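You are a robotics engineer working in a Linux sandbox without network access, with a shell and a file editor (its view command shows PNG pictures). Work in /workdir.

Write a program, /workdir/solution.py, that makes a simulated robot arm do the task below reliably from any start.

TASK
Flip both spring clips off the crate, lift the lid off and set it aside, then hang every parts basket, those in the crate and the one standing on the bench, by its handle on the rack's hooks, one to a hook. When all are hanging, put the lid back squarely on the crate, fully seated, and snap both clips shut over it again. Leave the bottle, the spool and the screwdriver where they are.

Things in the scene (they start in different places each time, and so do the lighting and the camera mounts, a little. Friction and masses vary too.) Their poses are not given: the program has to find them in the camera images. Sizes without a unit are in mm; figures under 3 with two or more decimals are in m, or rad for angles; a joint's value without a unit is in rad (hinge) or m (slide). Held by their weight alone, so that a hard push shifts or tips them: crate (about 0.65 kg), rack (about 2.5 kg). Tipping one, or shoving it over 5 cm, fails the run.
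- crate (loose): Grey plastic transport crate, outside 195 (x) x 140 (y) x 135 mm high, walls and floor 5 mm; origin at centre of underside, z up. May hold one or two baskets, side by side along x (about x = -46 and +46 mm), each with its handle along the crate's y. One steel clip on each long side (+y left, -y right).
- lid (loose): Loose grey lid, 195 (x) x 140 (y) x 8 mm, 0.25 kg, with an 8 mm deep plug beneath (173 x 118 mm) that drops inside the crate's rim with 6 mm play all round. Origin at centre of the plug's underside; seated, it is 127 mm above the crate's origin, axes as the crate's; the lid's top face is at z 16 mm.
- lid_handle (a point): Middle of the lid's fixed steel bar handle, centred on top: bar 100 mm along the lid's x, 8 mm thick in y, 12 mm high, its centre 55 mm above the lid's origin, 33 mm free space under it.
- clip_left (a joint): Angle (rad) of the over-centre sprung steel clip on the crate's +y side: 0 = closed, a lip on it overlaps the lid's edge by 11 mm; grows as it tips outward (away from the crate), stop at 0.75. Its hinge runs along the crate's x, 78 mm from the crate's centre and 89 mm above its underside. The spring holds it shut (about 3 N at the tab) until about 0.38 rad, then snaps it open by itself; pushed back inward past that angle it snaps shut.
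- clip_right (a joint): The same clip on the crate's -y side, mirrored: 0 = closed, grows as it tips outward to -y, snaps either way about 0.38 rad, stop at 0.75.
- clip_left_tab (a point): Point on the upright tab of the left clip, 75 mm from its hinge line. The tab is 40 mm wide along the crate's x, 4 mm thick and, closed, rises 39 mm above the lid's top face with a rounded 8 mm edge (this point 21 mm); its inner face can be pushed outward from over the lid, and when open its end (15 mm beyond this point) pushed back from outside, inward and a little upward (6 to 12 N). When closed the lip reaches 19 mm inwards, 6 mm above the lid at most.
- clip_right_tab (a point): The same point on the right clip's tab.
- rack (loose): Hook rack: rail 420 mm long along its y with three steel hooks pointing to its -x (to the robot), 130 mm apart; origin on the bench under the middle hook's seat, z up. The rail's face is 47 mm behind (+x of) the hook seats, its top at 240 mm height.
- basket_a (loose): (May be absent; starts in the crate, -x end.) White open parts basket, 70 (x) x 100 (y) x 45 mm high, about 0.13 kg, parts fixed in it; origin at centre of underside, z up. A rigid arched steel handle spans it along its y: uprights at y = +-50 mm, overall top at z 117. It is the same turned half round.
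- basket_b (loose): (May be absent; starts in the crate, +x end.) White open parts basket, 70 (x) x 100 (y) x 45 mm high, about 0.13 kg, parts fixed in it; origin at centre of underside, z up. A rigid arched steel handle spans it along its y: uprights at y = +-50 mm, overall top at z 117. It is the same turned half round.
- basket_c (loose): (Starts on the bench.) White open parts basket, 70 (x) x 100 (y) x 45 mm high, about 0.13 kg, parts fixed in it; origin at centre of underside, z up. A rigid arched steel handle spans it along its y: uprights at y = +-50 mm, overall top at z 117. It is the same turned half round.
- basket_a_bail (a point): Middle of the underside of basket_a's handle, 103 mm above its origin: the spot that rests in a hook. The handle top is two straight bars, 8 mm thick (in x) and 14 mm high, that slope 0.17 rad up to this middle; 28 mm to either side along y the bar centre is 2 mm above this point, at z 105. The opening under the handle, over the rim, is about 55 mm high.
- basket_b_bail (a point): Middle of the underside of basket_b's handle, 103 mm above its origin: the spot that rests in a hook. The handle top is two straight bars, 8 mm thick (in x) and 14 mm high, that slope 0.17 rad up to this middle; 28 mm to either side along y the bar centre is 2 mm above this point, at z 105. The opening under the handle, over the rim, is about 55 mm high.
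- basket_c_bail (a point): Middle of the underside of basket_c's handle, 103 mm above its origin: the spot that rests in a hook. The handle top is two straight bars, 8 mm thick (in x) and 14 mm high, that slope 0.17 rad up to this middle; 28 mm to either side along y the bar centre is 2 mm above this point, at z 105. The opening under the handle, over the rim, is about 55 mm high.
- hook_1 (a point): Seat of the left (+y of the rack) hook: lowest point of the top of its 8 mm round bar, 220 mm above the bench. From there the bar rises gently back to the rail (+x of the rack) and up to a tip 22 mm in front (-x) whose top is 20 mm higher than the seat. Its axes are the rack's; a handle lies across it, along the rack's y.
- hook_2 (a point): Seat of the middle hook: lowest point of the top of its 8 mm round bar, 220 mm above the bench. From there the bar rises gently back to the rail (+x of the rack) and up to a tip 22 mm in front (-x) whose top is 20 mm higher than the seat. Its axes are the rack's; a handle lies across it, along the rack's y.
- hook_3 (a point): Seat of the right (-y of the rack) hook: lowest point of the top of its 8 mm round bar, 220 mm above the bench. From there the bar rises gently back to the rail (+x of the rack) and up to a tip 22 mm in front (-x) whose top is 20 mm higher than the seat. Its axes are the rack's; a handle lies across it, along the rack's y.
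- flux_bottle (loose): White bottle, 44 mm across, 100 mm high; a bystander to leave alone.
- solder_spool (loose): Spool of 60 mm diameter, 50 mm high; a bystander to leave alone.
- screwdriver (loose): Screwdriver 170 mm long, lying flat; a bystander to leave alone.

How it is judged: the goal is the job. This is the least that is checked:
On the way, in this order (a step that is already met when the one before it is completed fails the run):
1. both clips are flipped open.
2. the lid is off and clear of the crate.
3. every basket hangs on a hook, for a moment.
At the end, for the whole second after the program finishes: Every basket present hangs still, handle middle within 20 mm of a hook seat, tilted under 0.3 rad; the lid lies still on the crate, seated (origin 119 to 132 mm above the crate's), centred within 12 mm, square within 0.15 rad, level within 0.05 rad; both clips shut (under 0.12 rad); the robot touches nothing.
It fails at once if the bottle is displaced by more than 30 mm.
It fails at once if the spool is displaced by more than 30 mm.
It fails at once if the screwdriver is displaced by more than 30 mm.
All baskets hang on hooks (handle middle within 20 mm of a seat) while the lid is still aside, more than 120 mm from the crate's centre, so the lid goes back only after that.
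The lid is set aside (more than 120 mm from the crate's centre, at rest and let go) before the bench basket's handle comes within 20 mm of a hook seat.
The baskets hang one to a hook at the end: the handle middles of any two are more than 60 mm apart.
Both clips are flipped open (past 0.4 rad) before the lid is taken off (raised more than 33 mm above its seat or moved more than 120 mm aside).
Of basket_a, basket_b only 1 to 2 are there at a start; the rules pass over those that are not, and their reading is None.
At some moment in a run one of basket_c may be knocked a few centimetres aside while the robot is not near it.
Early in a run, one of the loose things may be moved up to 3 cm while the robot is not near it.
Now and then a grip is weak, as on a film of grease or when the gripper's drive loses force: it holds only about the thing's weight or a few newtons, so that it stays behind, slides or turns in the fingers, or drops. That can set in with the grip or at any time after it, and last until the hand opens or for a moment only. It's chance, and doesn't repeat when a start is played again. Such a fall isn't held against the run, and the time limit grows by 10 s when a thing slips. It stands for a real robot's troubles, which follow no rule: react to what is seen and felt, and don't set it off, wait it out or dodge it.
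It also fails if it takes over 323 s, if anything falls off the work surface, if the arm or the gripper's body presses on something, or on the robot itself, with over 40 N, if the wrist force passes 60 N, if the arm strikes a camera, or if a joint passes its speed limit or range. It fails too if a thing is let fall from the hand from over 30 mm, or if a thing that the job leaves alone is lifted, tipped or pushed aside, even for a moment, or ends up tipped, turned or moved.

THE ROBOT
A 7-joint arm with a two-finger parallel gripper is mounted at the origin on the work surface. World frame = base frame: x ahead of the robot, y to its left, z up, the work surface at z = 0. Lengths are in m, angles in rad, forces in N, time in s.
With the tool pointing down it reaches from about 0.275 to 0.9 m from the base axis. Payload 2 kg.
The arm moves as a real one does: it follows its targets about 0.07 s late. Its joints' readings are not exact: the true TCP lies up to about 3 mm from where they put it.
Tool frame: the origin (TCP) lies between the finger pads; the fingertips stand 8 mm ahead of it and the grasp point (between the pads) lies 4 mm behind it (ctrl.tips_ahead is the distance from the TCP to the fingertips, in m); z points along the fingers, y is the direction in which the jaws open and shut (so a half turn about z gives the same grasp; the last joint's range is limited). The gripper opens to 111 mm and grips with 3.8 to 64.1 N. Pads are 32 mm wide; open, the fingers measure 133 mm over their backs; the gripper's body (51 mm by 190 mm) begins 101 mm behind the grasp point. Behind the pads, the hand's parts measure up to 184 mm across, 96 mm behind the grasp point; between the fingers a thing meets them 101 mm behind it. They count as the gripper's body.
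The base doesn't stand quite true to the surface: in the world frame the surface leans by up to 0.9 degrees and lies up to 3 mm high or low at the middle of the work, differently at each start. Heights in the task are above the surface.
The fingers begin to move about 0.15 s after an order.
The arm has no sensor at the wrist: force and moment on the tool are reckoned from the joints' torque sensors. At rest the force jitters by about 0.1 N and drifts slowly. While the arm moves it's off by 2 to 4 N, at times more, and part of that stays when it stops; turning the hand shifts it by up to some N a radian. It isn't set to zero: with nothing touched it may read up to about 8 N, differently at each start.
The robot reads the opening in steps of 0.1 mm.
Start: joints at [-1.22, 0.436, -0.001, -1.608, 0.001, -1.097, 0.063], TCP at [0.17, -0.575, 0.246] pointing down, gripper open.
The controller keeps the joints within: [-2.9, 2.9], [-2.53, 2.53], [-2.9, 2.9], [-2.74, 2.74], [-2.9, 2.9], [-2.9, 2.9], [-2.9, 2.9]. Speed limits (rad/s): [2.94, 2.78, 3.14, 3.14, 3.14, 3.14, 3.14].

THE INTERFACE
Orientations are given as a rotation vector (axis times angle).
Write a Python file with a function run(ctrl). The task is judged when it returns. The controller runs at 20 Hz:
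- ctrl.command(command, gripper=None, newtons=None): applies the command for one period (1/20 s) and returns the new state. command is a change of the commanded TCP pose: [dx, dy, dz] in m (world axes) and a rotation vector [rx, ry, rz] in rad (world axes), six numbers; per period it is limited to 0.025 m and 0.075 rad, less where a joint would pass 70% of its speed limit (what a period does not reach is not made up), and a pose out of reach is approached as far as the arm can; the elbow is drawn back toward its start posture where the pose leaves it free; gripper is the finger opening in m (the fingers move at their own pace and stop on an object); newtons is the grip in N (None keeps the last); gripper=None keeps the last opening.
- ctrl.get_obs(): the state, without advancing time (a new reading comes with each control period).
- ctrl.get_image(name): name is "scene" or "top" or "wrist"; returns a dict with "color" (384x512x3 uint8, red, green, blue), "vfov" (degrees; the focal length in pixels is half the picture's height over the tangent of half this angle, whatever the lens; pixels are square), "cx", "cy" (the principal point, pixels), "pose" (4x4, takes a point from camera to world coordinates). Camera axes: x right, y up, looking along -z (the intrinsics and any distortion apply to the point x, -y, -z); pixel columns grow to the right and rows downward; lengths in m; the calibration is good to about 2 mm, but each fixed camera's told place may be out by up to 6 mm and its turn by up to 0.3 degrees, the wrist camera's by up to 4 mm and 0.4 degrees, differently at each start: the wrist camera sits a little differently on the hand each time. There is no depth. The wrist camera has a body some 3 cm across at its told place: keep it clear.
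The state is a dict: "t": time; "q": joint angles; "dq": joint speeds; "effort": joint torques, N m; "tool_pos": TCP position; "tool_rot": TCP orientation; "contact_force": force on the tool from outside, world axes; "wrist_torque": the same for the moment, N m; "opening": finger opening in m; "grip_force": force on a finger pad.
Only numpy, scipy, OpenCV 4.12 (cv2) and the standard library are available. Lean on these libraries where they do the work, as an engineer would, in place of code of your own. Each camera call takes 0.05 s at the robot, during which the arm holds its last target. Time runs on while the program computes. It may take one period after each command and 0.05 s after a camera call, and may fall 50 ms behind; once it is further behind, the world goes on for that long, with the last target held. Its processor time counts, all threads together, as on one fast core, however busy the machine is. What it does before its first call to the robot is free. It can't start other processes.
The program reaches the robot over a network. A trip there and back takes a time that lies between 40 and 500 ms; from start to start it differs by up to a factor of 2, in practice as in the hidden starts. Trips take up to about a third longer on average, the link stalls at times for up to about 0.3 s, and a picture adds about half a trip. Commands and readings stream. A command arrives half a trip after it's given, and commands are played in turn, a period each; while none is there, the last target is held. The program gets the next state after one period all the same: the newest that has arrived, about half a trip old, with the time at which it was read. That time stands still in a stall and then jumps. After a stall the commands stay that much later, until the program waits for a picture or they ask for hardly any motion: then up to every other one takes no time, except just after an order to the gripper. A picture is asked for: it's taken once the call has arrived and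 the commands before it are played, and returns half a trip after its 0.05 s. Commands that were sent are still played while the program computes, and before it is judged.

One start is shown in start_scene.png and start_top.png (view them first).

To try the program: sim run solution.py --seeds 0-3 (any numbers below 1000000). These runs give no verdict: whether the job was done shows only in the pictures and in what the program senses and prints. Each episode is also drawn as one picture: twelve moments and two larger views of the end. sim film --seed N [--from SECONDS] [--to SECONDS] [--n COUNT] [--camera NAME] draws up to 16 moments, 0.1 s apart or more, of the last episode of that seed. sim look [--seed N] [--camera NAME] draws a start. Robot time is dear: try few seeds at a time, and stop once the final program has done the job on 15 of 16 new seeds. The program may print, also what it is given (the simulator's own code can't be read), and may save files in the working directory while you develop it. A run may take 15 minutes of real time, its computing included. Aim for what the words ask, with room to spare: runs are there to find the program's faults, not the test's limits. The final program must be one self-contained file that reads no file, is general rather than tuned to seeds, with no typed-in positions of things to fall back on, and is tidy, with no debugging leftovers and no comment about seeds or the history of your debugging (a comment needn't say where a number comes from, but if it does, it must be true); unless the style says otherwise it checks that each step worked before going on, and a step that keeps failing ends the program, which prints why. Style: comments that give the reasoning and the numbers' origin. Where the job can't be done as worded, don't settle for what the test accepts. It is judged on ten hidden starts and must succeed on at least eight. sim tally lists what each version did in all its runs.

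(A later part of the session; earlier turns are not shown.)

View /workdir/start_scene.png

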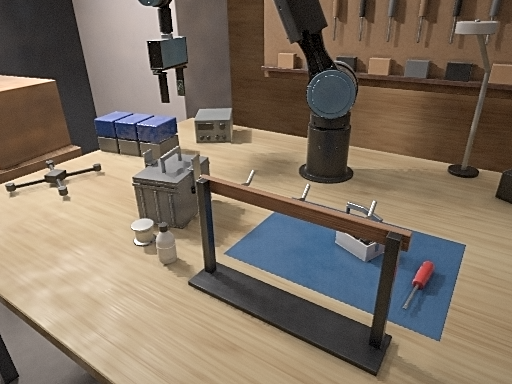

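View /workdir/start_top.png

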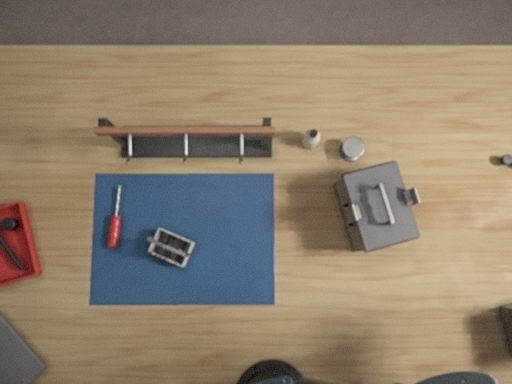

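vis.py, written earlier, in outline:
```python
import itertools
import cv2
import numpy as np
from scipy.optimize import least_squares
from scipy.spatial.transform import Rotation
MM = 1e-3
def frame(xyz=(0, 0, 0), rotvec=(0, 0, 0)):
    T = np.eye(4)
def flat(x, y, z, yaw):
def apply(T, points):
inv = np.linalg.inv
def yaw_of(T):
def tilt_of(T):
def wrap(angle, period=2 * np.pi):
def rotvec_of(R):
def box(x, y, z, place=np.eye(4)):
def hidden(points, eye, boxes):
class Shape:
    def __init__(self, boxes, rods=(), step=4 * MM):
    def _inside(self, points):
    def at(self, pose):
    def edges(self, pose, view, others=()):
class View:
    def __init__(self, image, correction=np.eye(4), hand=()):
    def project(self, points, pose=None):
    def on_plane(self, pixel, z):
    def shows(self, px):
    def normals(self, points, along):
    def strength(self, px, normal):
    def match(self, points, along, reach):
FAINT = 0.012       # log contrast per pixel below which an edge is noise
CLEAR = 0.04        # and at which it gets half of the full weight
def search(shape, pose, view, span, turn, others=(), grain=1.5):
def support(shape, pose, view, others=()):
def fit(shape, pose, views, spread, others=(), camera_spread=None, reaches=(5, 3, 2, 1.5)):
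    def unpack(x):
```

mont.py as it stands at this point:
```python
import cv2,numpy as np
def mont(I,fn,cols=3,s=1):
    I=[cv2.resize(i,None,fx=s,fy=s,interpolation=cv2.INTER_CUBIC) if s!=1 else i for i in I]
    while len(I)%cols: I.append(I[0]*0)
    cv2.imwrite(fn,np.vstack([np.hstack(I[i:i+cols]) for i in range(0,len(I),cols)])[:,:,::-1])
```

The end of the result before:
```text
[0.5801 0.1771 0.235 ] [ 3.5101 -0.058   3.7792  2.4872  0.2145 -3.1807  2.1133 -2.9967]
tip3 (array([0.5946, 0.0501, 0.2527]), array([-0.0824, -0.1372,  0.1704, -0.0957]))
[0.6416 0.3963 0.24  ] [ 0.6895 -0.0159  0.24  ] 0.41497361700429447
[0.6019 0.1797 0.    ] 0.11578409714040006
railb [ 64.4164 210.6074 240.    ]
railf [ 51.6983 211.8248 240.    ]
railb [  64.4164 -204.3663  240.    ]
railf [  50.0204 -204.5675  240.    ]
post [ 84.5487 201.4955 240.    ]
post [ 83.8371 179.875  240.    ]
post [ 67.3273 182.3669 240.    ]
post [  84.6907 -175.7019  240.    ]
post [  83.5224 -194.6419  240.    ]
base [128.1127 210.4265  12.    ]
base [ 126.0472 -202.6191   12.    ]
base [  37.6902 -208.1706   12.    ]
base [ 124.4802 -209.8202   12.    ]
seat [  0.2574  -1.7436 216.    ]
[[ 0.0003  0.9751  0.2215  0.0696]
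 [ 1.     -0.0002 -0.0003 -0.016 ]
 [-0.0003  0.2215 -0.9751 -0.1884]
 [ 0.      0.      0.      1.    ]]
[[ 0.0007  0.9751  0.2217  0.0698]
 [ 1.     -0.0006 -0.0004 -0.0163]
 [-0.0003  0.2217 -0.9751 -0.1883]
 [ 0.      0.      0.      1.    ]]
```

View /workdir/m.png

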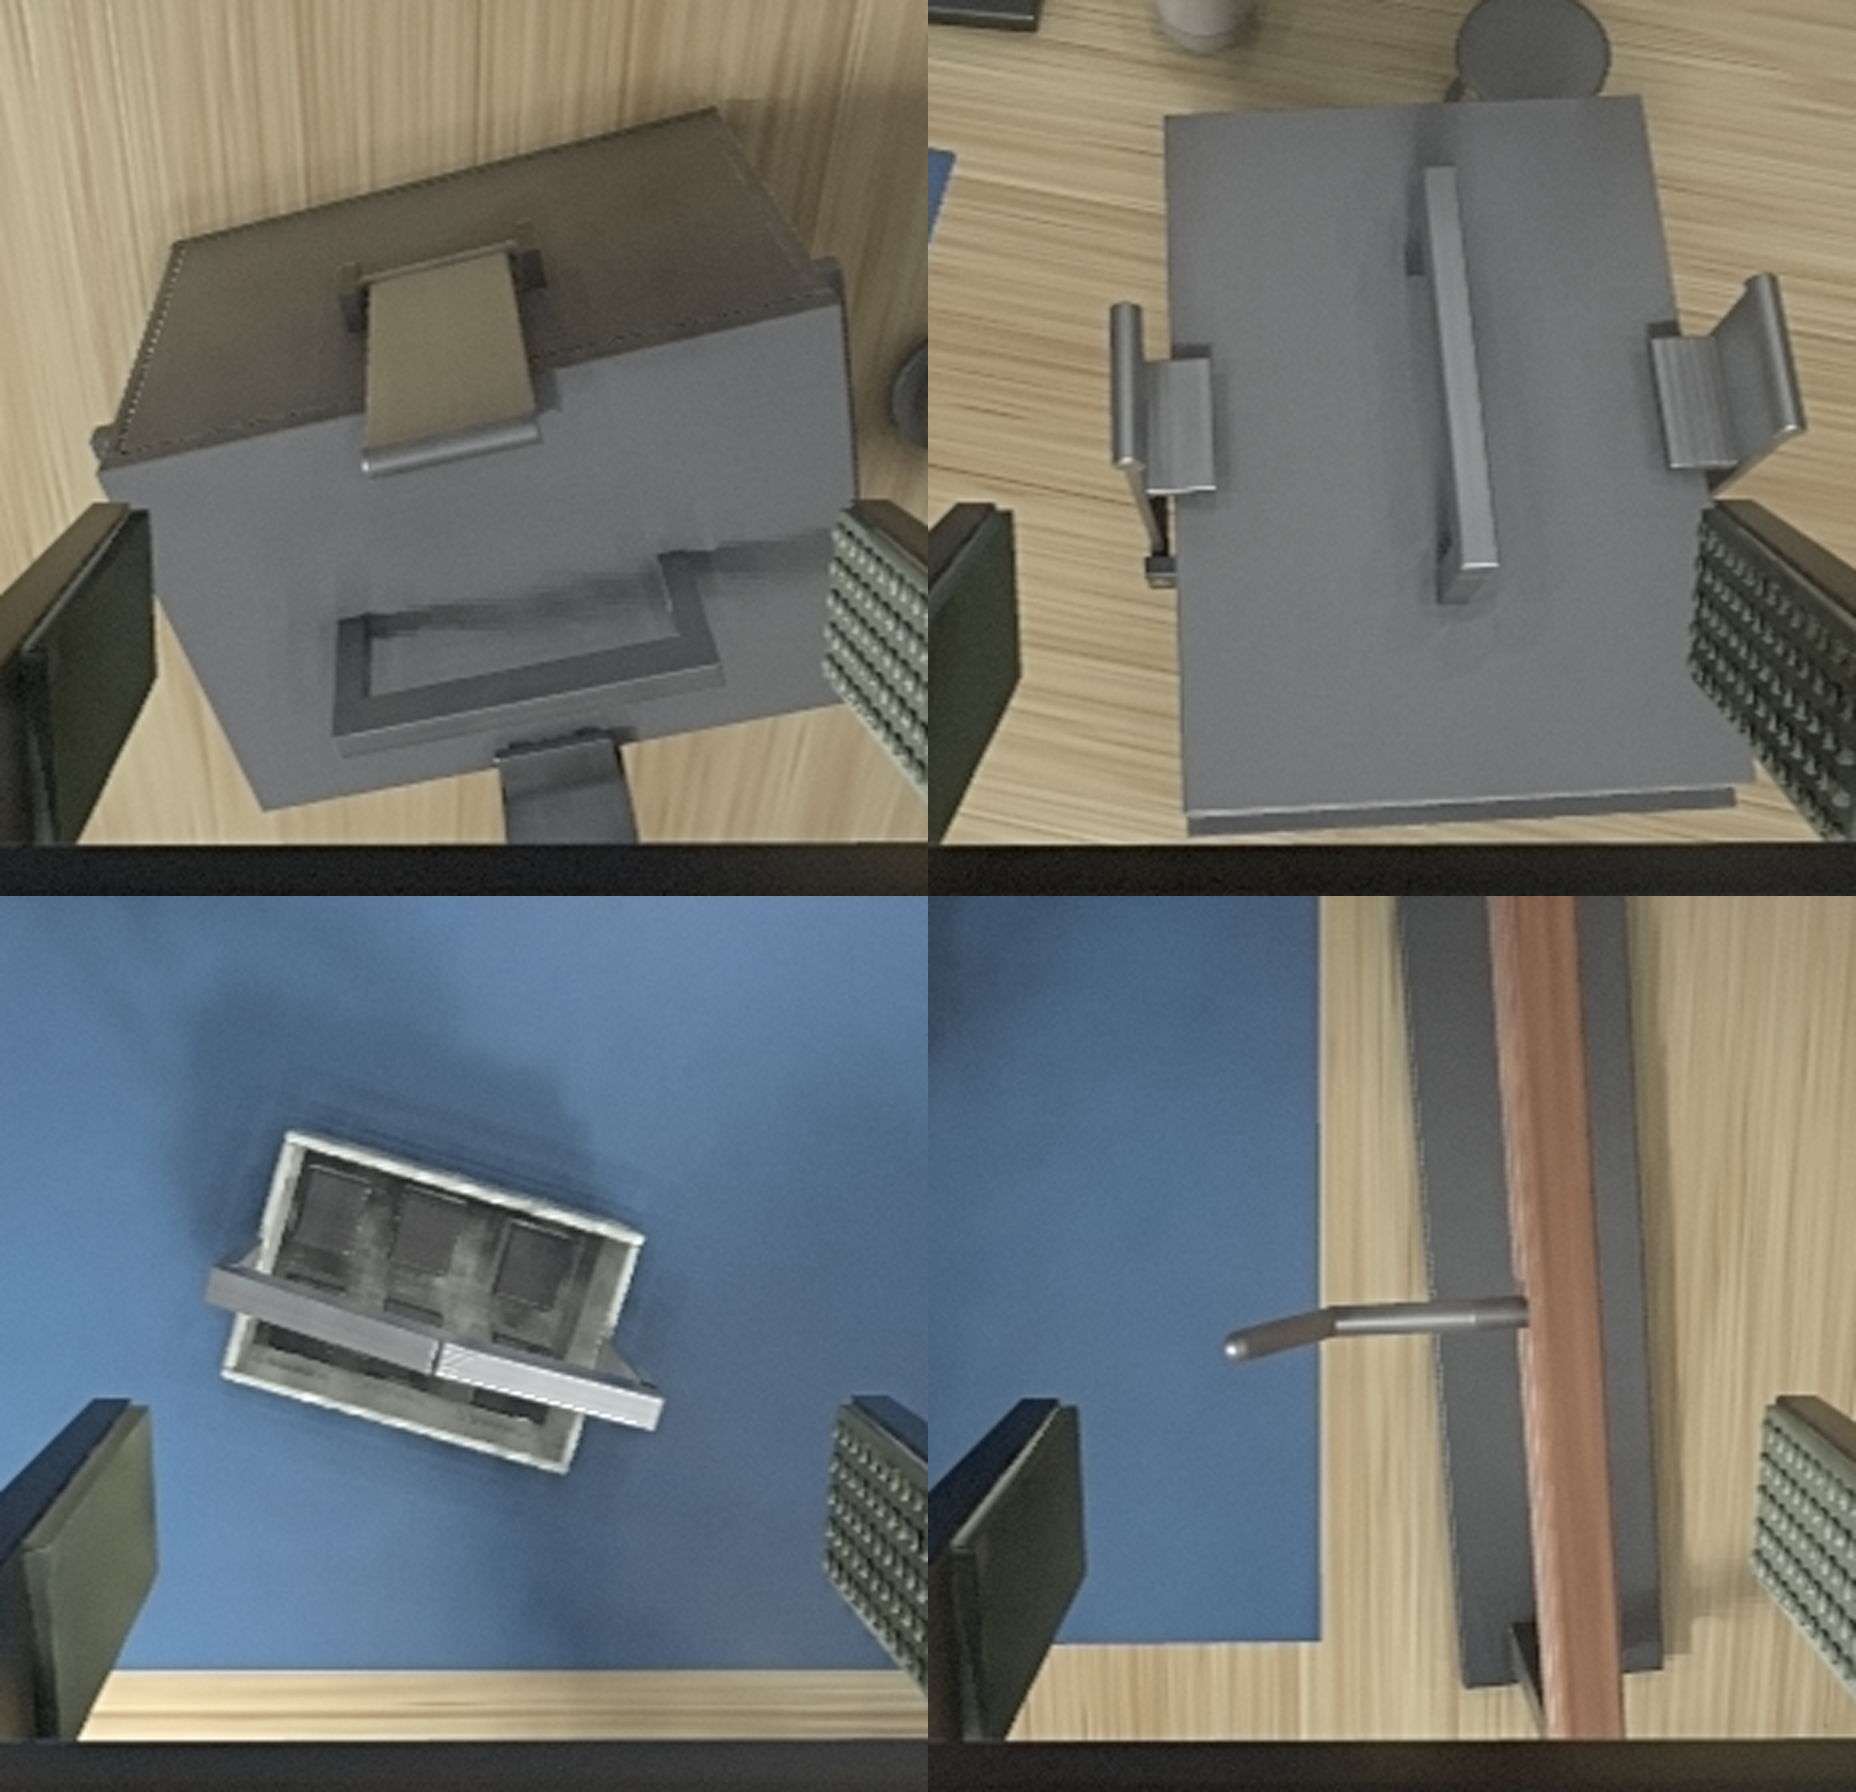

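```bash
cd /workdir; cat > mod.py <<'E'
from vis import *

# -------------------------------------------------------------------- models
# Sizes in mm, from the task where it gives them, otherwise read off wrist pictures.

SEAT = frame((0, 0, 127 * MM))      # the seated lid in the crate's frame
CLIP_OPEN = 0.75
HOOK_SEATS = [np.array([0, y, 220]) * MM for y in (130, 0, -130)]
BAIL = np.array([0, 0, 103]) * MM


def tray(x, y, height, wall):
    return [box((-x, x), (-y, y), (0, wall))] + [
        b for s in (-1, 1) for b in (box((s * (x - wall), s * x), (-y, y), (0, height)),
                                     box((-x, x), (s * (y - wall), s * y), (0, height)))]


def lid_boxes(place=np.eye(4)):
    return [box((-97.5, 97.5), (-70, 70), (8, 16), place), box((-50, 50), (-4, 4), (49, 61), place),
            box((-50, -40), (-4, 4), (16, 55), place), box((40, 50), (-4, 4), (16, 55), place)]


def hinge(side, angle):
    """A clip's frame in the crate's: y outward, z up the tab."""
    return flat(0, side * 78 * MM, 89 * MM, (1 - side) * np.pi / 2) @ frame(rotvec=(-angle, 0, 0))


def clip_parts(side, angle):
    T = hinge(side, angle)
    ends = [apply(T, np.array([x, 0, 89]) * MM) / MM for x in (-20, 20)]
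    return [box((-20, 20), (-2, 2), (0, 89), T), box((-20, 20), (-19, 0), (56, 60), T)], [(*ends, 4)]


def crate_shape(clip_angles, with_lid):
    boxes = tray(97.5, 70, 135, 5) + [box((s * 97.5, s * 105.5), (-68, 68), (119, 129)) for s in (-1, 1)]
    rods = []
    for side, angle in zip((1, -1), clip_angles):
        b, r = clip_parts(side, angle)
        boxes, rods = boxes + b, rods + r
    return Shape(boxes + (lid_boxes(SEAT) if with_lid else []), rods)


def basket_shape():
    boxes = tray(35, 50, 45, 3)
    for s in (-1, 1):
        boxes += [box((-4, 4), (0, s * 52), (-7, 7), frame((0, 0, 110 * MM), (-s * 0.17, 0, 0))),
                  box((-4, 4), (s * 48, s * 52), (45, 100))]
    return Shape(boxes, step=3 * MM)


def rack_shape():
    boxes = [box((47, 63), (-210, 210), (210, 240)), box((35, 125), (-210, 210), (0, 12)),
             box((63, 83), (180, 200), (12, 240)), box((63, 83), (-200, -180), (12, 240))]
    rods = [((x0, y, z0), (x1, y, z1), 4) for y in (130, 0, -130)
            for x0, z0, x1, z1 in ((-22, 236, 0, 216), (0, 216, 47, 222))]
    return Shape(boxes, rods, step=6 * MM)


def hand_boxes(tool, opening):
    """The fingers and the gripper's body, a little oversize, to mask what they hide."""
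    y = opening / MM / 2
    return [box((-30, 30), (-100, 100), (-150, -94), tool)] + [
        box((-18, 18), (s * (y - 1), s * (y + 14)), (-100, 10), tool) for s in (-1, 1)]


LID = Shape(lid_boxes())
BASKET = basket_shape()
RACK = rack_shape()
E
cat > dbg.py <<'E'
from mod import *
from mont import *
import pickle,time
np.set_printoptions(precision=4,suppress=True,linewidth=160)
def mkview(d,c=np.eye(4)):
    o=d['obs']
    return View(d,c,hand_boxes(frame(o['tool_pos'],o['tool_rot']),o['opening'])) if d['name']=='wrist' else View(d)
def draw(v,items,s=2,crop=None):
    im=cv2.resize(v.rgb,None,fx=s,fy=s,interpolation=cv2.INTER_CUBIC);A=[]
    for sh,T,*o in items:
        p,_=sh.edges(T,v,*o)
        for u in v.project(apply(T,p)):
            u=(u+.5)*s-.5;A.append(u);cv2.circle(im,(int(u[0]*16),int(u[1]*16)),14,(255,0,255),-1,cv2.LINE_AA,4)
    if crop:
        c=(np.min(A,0)+np.max(A,0))/2 if A else np.array([0,0]);im=cv2.getRectSubPix(im,(crop,crop),tuple(map(float,c)))
    return im
def pr(T): return np.r_[T[:3,3]*1000,rotvec_of(T)]
E
cat > t1.py <<'E'
from dbg import *
D,L=pickle.load(open('d/p1.pkl','rb'));V=[mkview(d) for d in D]
C=crate_shape((0,0),True)
t=time.time();T,s=search(C,flat(.467,-.199,0,.2),V[3],.02,.15,grain=2);print(pr(T),s,time.time()-t)
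sp=[.01,.01,.005,.01,.01,.05]
for i in (3,6,7,8,9,0,1):
    t=time.time();T1=fit(C,T,[V[i]],sp);print(i,pr(T1),support(C,T1,V[i]),time.time()-t)
for ids in [(3,7),(6,7),(7,9),(3,6,7,8,9)]:
    t=time.time();T1,M=fit(C,T,[V[i] for i in ids],sp,camera_spread=[.0025]*3+[.004]*3,reaches=(8,5,3,2,1.5,1.5));print(ids,pr(T1),pr(M),time.time()-t)
V=[mkview(d,M) for d in D]
for i in (3,6,7,8,9):
    T2=fit(C,T1,[V[i]],sp);print(i,pr(T2),support(C,T2,V[i]))
B,s=search(BASKET,flat(.367,.26,0,-.27),V[11],.02,.2);print(pr(B),s)
for i in (10,11,12,14,17,0):
    T2=fit(BASKET,B,[V[i]],sp);print(i,pr(T2),support(BASKET,T2,V[i]))
B=fit(BASKET,B,[V[i] for i in (10,11,14,17)],sp)
R=flat(.602,.18,0,.115)
for i in (15,16,17,18,0,1):
    T2=fit(RACK,R,[V[i]],sp,reaches=(8,5,3,2,1.5));print(i,pr(T2),support(RACK,T2,V[i]))
R=fit(RACK,R,[V[i] for i in (15,16,17,18)],sp,reaches=(8,5,3,2,1.5))
it=[(C,T1),(BASKET,B),(RACK,R)]
mont([draw(V[i],it) for i in (6,8,14,16,17,1)],'m.png',2)
E
python3 t1.py
```

View /workdir/m.png

```text
[ 472.3628 -207.0443    0.        0.        0.        0.275 ] 0.47617489099502563 0.13357043266296387
3 [ 472.2105 -207.157     0.2114    0.0055    0.0014    0.2698] 0.7230514096185738 0.045604705810546875
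6 [ 471.7369 -208.0378    0.356     0.0028    0.0058    0.2686] 0.7218045112781954 0.04369068145751953
7 [ 473.7598 -209.9261   -7.0298   -0.0087   -0.0054    0.2907] 0.4478114478114478 0.0436403751373291
8 [ 471.4587 -212.4414    0.935    -0.0193    0.0056    0.2764] 0.581573896353167 0.04070758819580078
9 [ 473.2023 -208.5433    0.9183   -0.0038   -0.0049    0.2614] 0.45252525252525255 0.04357194900512695
0 [ 469.4742 -205.662    -3.6987    0.0086   -0.0032    0.2579] 0.7345132743362832 0.04811835289001465
1 [ 473.7963 -215.4302   -5.5254    0.0011    0.0013    0.2674] 0.7692307692307693 0.05408787727355957
(3, 7) [ 472.5505 -212.0737   -0.3646   -0.0164    0.0036    0.2741] [ 0.3643 -1.4706 -0.2397  0.0042 -0.0029 -0.0006] 0.1368703842163086
(6, 7) [ 472.2264 -212.2208   -0.0995   -0.0166    0.0044    0.273 ] [ 0.2062 -1.6601 -0.3481  0.0045 -0.0029 -0.0007] 0.13159608840942383
(7, 9) [ 474.9851 -213.2897   -2.6682   -0.0191   -0.0091    0.2703] [ 0.7384 -2.171   1.0779  0.0015 -0.0008  0.0003] 0.13402175903320312
(3, 6, 7, 8, 9) [ 472.2354 -212.2542    2.1759   -0.0145    0.0059    0.2703] [-0.2644 -1.756   2.0821  0.0036 -0.0053 -0.0024] 0.3133237361907959
3 [ 471.7603 -210.5924    2.821    -0.0049    0.0078    0.269 ] 0.7350877192982456
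6 [ 471.4305 -211.0788    2.8828   -0.0071    0.0094    0.2691] 0.7265625
7 [ 472.8702 -212.6209   -0.5119   -0.0106    0.0069    0.2755] 0.5482815057283142
8 [ 471.3678 -213.1907   -0.3211   -0.0014    0.012     0.2672] 0.75
9 [ 472.458  -213.1722    2.625    -0.0125    0.0089    0.2636] 0.8041237113402062
[365.4991 256.9982   0.       0.       0.      -0.27  ] 0.7153240442276001
10 [364.8917 258.0795   3.3176  -0.0022   0.0018  -0.2687] 0.9288389513108615
11 [364.5084 257.436    3.3051  -0.0067   0.0085  -0.2682] 0.8910891089108911
12 [364.6659 257.509    3.2159  -0.0055   0.0074  -0.2677] 0.9046610169491526
14 [363.0731 258.5528   0.7815  -0.0056   0.015   -0.2703] 0.8208955223880597
17 [363.0998 255.4783   0.5366  -0.0008   0.0059  -0.273 ] 0.8137651821862348
0 [364.9535 256.8536  -1.2715   0.0013  -0.0023  -0.2785] 0.532608695652174
15 [602.0112 181.1617   0.1115  -0.0014   0.0044   0.1127] 0.8083209509658247
16 [603.4685 180.8974   1.7073  -0.0007  -0.0036   0.1091] 0.6533333333333333
17 [606.0653 178.8454   2.5816   0.0019  -0.0157   0.1134] 0.8597560975609756
18 [604.7657 178.7361   3.0124   0.0029  -0.0139   0.1092] 0.701530612244898
0 [603.2356 183.2592  -2.235    0.0011  -0.0094   0.0955] 0.7519685039370079
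1 [604.8385 174.8961  -8.7341   0.0083  -0.0113   0.1188] 0.6733416770963705
```

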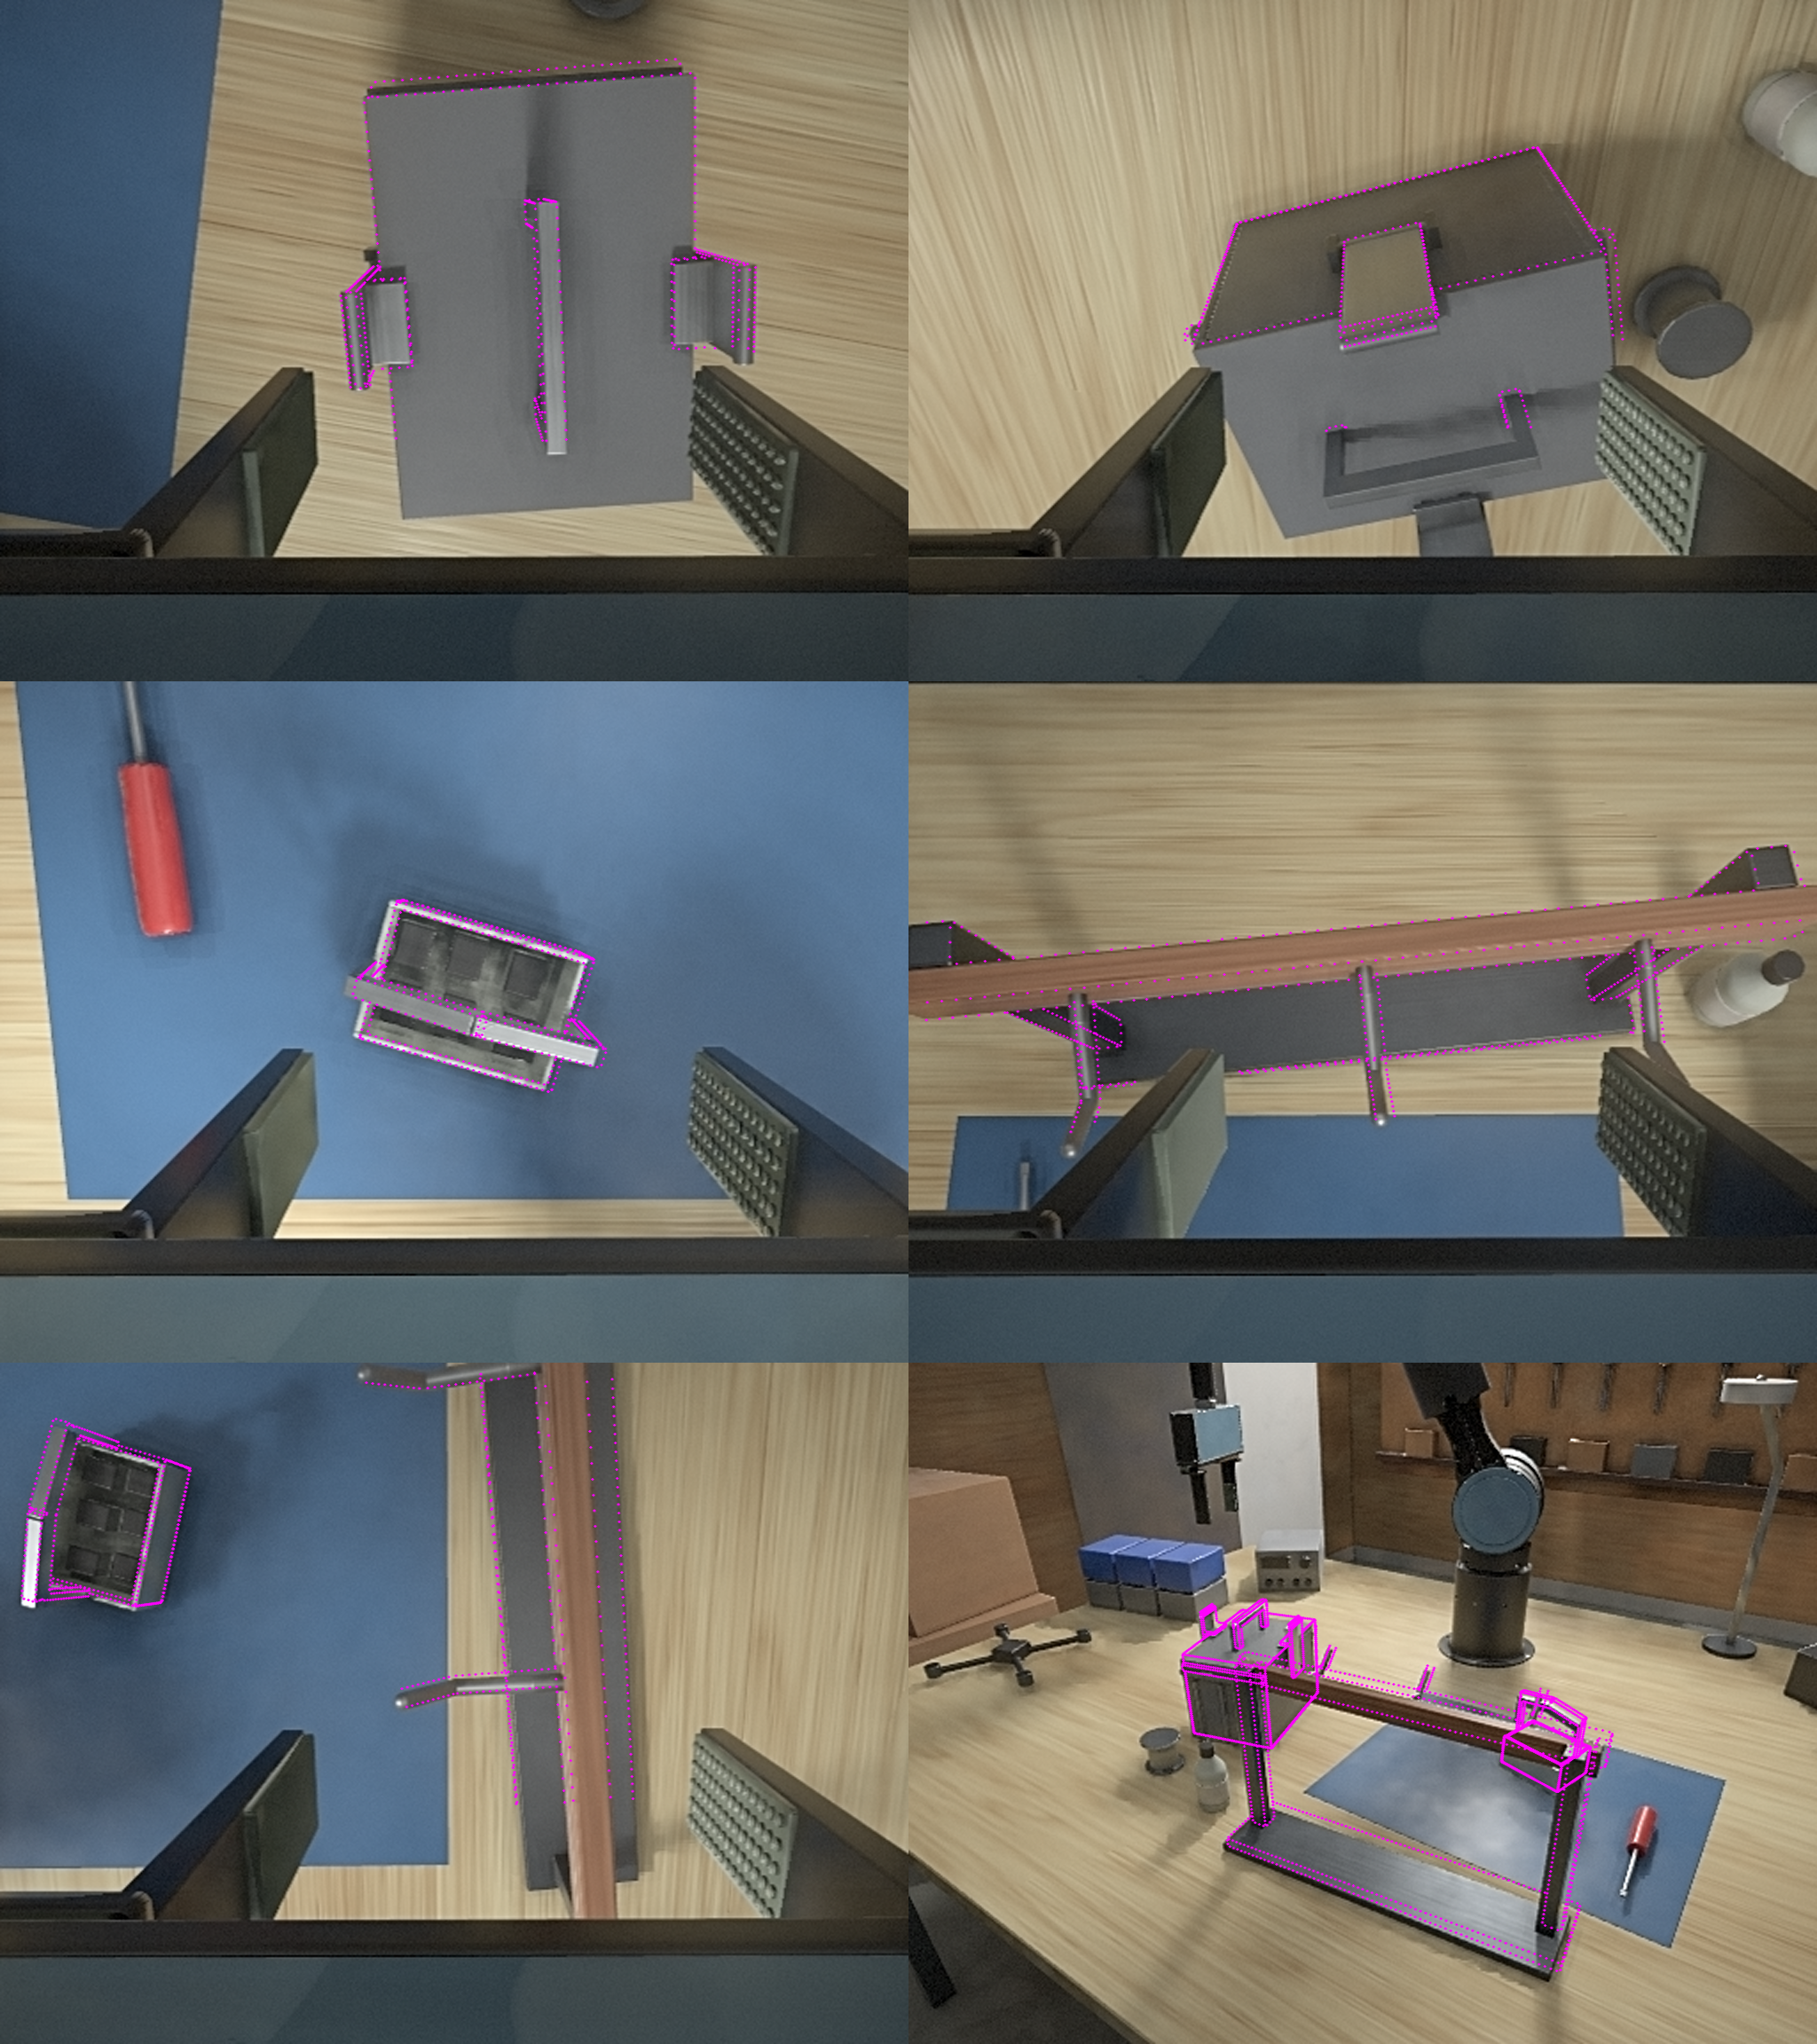

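```bash
cd /workdir; sed -i 's/box((-30, 30), (-100, 100), (-150, -94), tool)/box((-25, 25), (-100, 100), (-150, -103), tool)/; s/box((-18, 18), (s \* (y - 1), s \* (y + 14)), (-100, 10), tool)/box((-17, 17), (s * (y - 1), s * (y + 14)), (-103, 10), tool)/' mod.py
cat > t2.py <<'E'
from dbg import *
D,L=pickle.load(open('d/p1.pkl','rb'));V=[mkview(d) for d in D]
P0=dict(ledx=103,ledy=68,ledz0=119,ledz1=129,lipy=19,lipz=60,rodz=89,post=40,wall=3,bar=52,upi=48,upo=52,r0=47,r1=63,rz=210,b0=35,b1=125,by=210,bz=12,p1=83,py0=180,py1=200,pz=240,hz=222,tx=-22,tz=236,f=0,k1=0,cx=0,cy=0)
names=list(P0);n=len(names)
def shapes(p):
    g=type('o',(),dict(zip(names,p)))
    bx=tray(97.5,70,135,5)+[box((s*97.5,s*g.ledx),(-g.ledy,g.ledy),(g.ledz0,g.ledz1)) for s in(-1,1)];rods=[]
    for s in(1,-1):
        T=hinge(s,0);bx+=[box((-20,20),(-2,2),(0,89),T),box((-20,20),(-g.lipy,0),(56,g.lipz),T)];rods+=[(*[apply(T,np.array([x,0,g.rodz])*MM)/MM for x in(-20,20)],4)]
    bx+=lid_boxes(SEAT)[:2]+[box((s*g.post,s*50),(-4,4),(16,55),SEAT) for s in(-1,1)]
    C=Shape(bx,rods,4.07*MM)
    bx=tray(35,50,45,g.wall)
    for s in(-1,1): bx+=[box((-4,4),(0,s*g.bar),(-7,7),frame((0,0,.110),(-s*.17,0,0))),box((-4,4),(s*g.upi,s*g.upo),(45,100))]
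    B=Shape(bx,step=3.03*MM)
    R=Shape([box((g.r0,g.r1),(-210,210),(g.rz,240)),box((g.b0,g.b1),(-g.by,g.by),(0,g.bz))]+[box((g.r1,g.p1),(s*g.py0,s*g.py1),(g.bz,g.pz)) for s in(-1,1)],[((x0,y,z0),(x1,y,z1),4) for y in(130,0,-130) for x0,z0,x1,z1 in((g.tx,g.tz,0,216),(0,216,47,g.hz))],6.07*MM)
    return C,B,R
x=np.r_[list(P0.values()),472.2,-212.2,2,-14,6,270,364,257.5,2,0,0,-270,604,180,2,0,0,112,0,-1.7,1,3.6,-5,-2,np.zeros(21*3)].astype(float);x0=x.copy()
sig=np.r_[[4]*(n-4),10,30,2,2,[10]*18,3,3,3,5,5,5,[0.7]*63]
use=[(0,i) for i in(3,6,7,8,9)]+[(1,i) for i in(10,11,12,14,17,18)]+[(2,i) for i in(15,16,17,18)]
def proj(x,k,i,pts):
    T=frame(x[n+6*k:n+6*k+3]*MM,x[n+6*k+3:n+6*k+6]*MM);M=frame(x[n+18:n+21]*MM,x[n+21:n+24]*MM)
    v=V[i];P=frame(x[n+24+3*i:n+27+3*i]*MM)@v.told@M;u=(v.project(apply(T,pts),P)-v.centre)/v.focal
    return v.centre+x[n-2:n]+v.focal*(1+x[n-4]*MM)*u*(1+x[n-3]*MM*(u**2).sum(1,keepdims=True)),T,P
def pts(S,T,P):
    eye=apply(inv(T),P[:3,3]);sd=np.cross(S.along,eye-S.points);sd/=np.linalg.norm(sd,axis=1,keepdims=True);return S.points+sd*S.radii[:,None]
for reach in(5,4,3,3,2,2,1.5,1.5,1.5):
    S=shapes(x[:n]);Sp=[shapes(x[:n]+1e-4*np.eye(n)[j]) for j in range(n-4)];J=[];r=[];st=[]
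    for k,i in use:
        v=V[i];_,T,P=proj(x,k,i,S[k].points);q=pts(S[k],T,P);w=apply(T,q);u=proj(x,k,i,q)[0]
        keep=v.shows(u)&~hidden(w,P[:3,3],S[k].at(T)+v.hand);q=q[keep];u=u[keep]
        old=v.project;v.pose=P;d=u-old(w[keep]);v.project=lambda p,pose=None:old(p)+d
        tg,nr,wt,sh=v.match(w[keep],S[k].along[keep]@T[:3,:3].T,reach);del v.project
        wt=np.sqrt(wt/(1+(2.5*sh/reach)**2));nr=nr*wt[:,None];r.append(((tg-u)*nr).sum(1));Jk=[];st.append(np.median(abs(sh[wt>0])))
        for j in range(len(x)):
            xx=x.copy();xx[j]+=1e-4
            qq=pts(Sp[j][k],T,P)[keep] if j<n-4 and len(Sp[j][k].points)==len(keep) else q
            Jk.append(((proj(xx,k,i,qq)[0]-u)*nr).sum(1)/1e-4)
        J.append(np.array(Jk).T)
    J=np.vstack(J+[np.diag(1/sig)]);r=np.concatenate(r+[(x0-x)/sig]);x+=np.linalg.lstsq(J,r)[0]
sd=np.sqrt(np.diag(inv(J.T@J)))
print(np.array(st));print({a:(round(float(b),1),round(float(c),1)) for a,b,c in zip(names,x,sd)});print(x[n:n+24].reshape(4,6));print(x[n+24:].reshape(-1,3))
E
python3 t2.py
```

```text
[0.3878 0.4721 0.5711 0.297  0.4128 0.3014 0.245  0.2774 0.4598 0.3042 0.8216 0.3703 0.3149 0.2898 0.3528]
{'ledx': (102.7, 0.2), 'ledy': (70.0, 0.3), 'ledz0': (118.9, 1.5), 'ledz1': (126.8, 1.1), 'lipy': (18.2, 0.1), 'lipz': (56.7, 0.6), 'rodz': (89.6, 0.3), 'post': (42.6, 0.2), 'wall': (3.3, 0.1), 'bar': (51.9, 0.2), 'upi': (45.9, 0.2), 'upo': (51.7, 0.1), 'r0': (48.7, 0.7), 'r1': (62.4, 0.7), 'rz': (204.6, 0.6), 'b0': (38.8, 0.7), 'b1': (130.5, 0.8), 'by': (211.1, 0.6), 'bz': (5.3, 1.1), 'p1': (82.9, 0.7), 'py0': (180.3, 0.3), 'py1': (199.0, 0.5), 'pz': (239.5, 0.6), 'hz': (227.3, 0.8), 'tx': (-21.9, 3.0), 'tz': (236.1, 2.8), 'f': (0.6, 2.4), 'k1': (0.4, 3.4), 'cx': (0.3, 0.6), 'cy': (0.4, 0.8)}
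[[ 472.6124 -210.9817    2.1008    5.9546   10.5362  258.798 ]
 [ 364.7673  258.3259    5.0107   -8.863    20.7779 -278.7396]
 [ 602.5123  180.8339    1.7875    6.1133    8.086   103.3775]
 [   4.3826   -0.5946    2.6126    2.4751    3.7113  -10.0204]]
[[ 0.      0.     -0.    ]
 [-0.     -0.     -0.    ]
 [-0.      0.     -0.    ]
 [ 0.047  -0.9831  0.3172]
 [ 0.     -0.     -0.    ]
 [-0.      0.     -0.    ]
 [ 0.1171 -0.3365 -0.0584]
 [-0.1047  0.3623 -0.0275]
 [ 0.2897  0.059   0.4634]
 [-0.3511  0.8922 -0.6951]
 [ 0.3139 -0.966  -0.3013]
 [-0.624  -0.0846 -0.0089]
 [-0.6812 -0.1154  0.0371]
 [-0.      0.     -0.    ]
 [ 0.3543  1.4339  0.5497]
 [ 0.1433 -1.2188 -0.0421]
 [ 0.1286 -0.0905  0.3546]
 [ 0.2606  0.4964 -0.1237]
 [ 0.108   0.5368 -0.4791]
 [ 0.      0.      0.    ]
 [ 0.     -0.      0.    ]]
```

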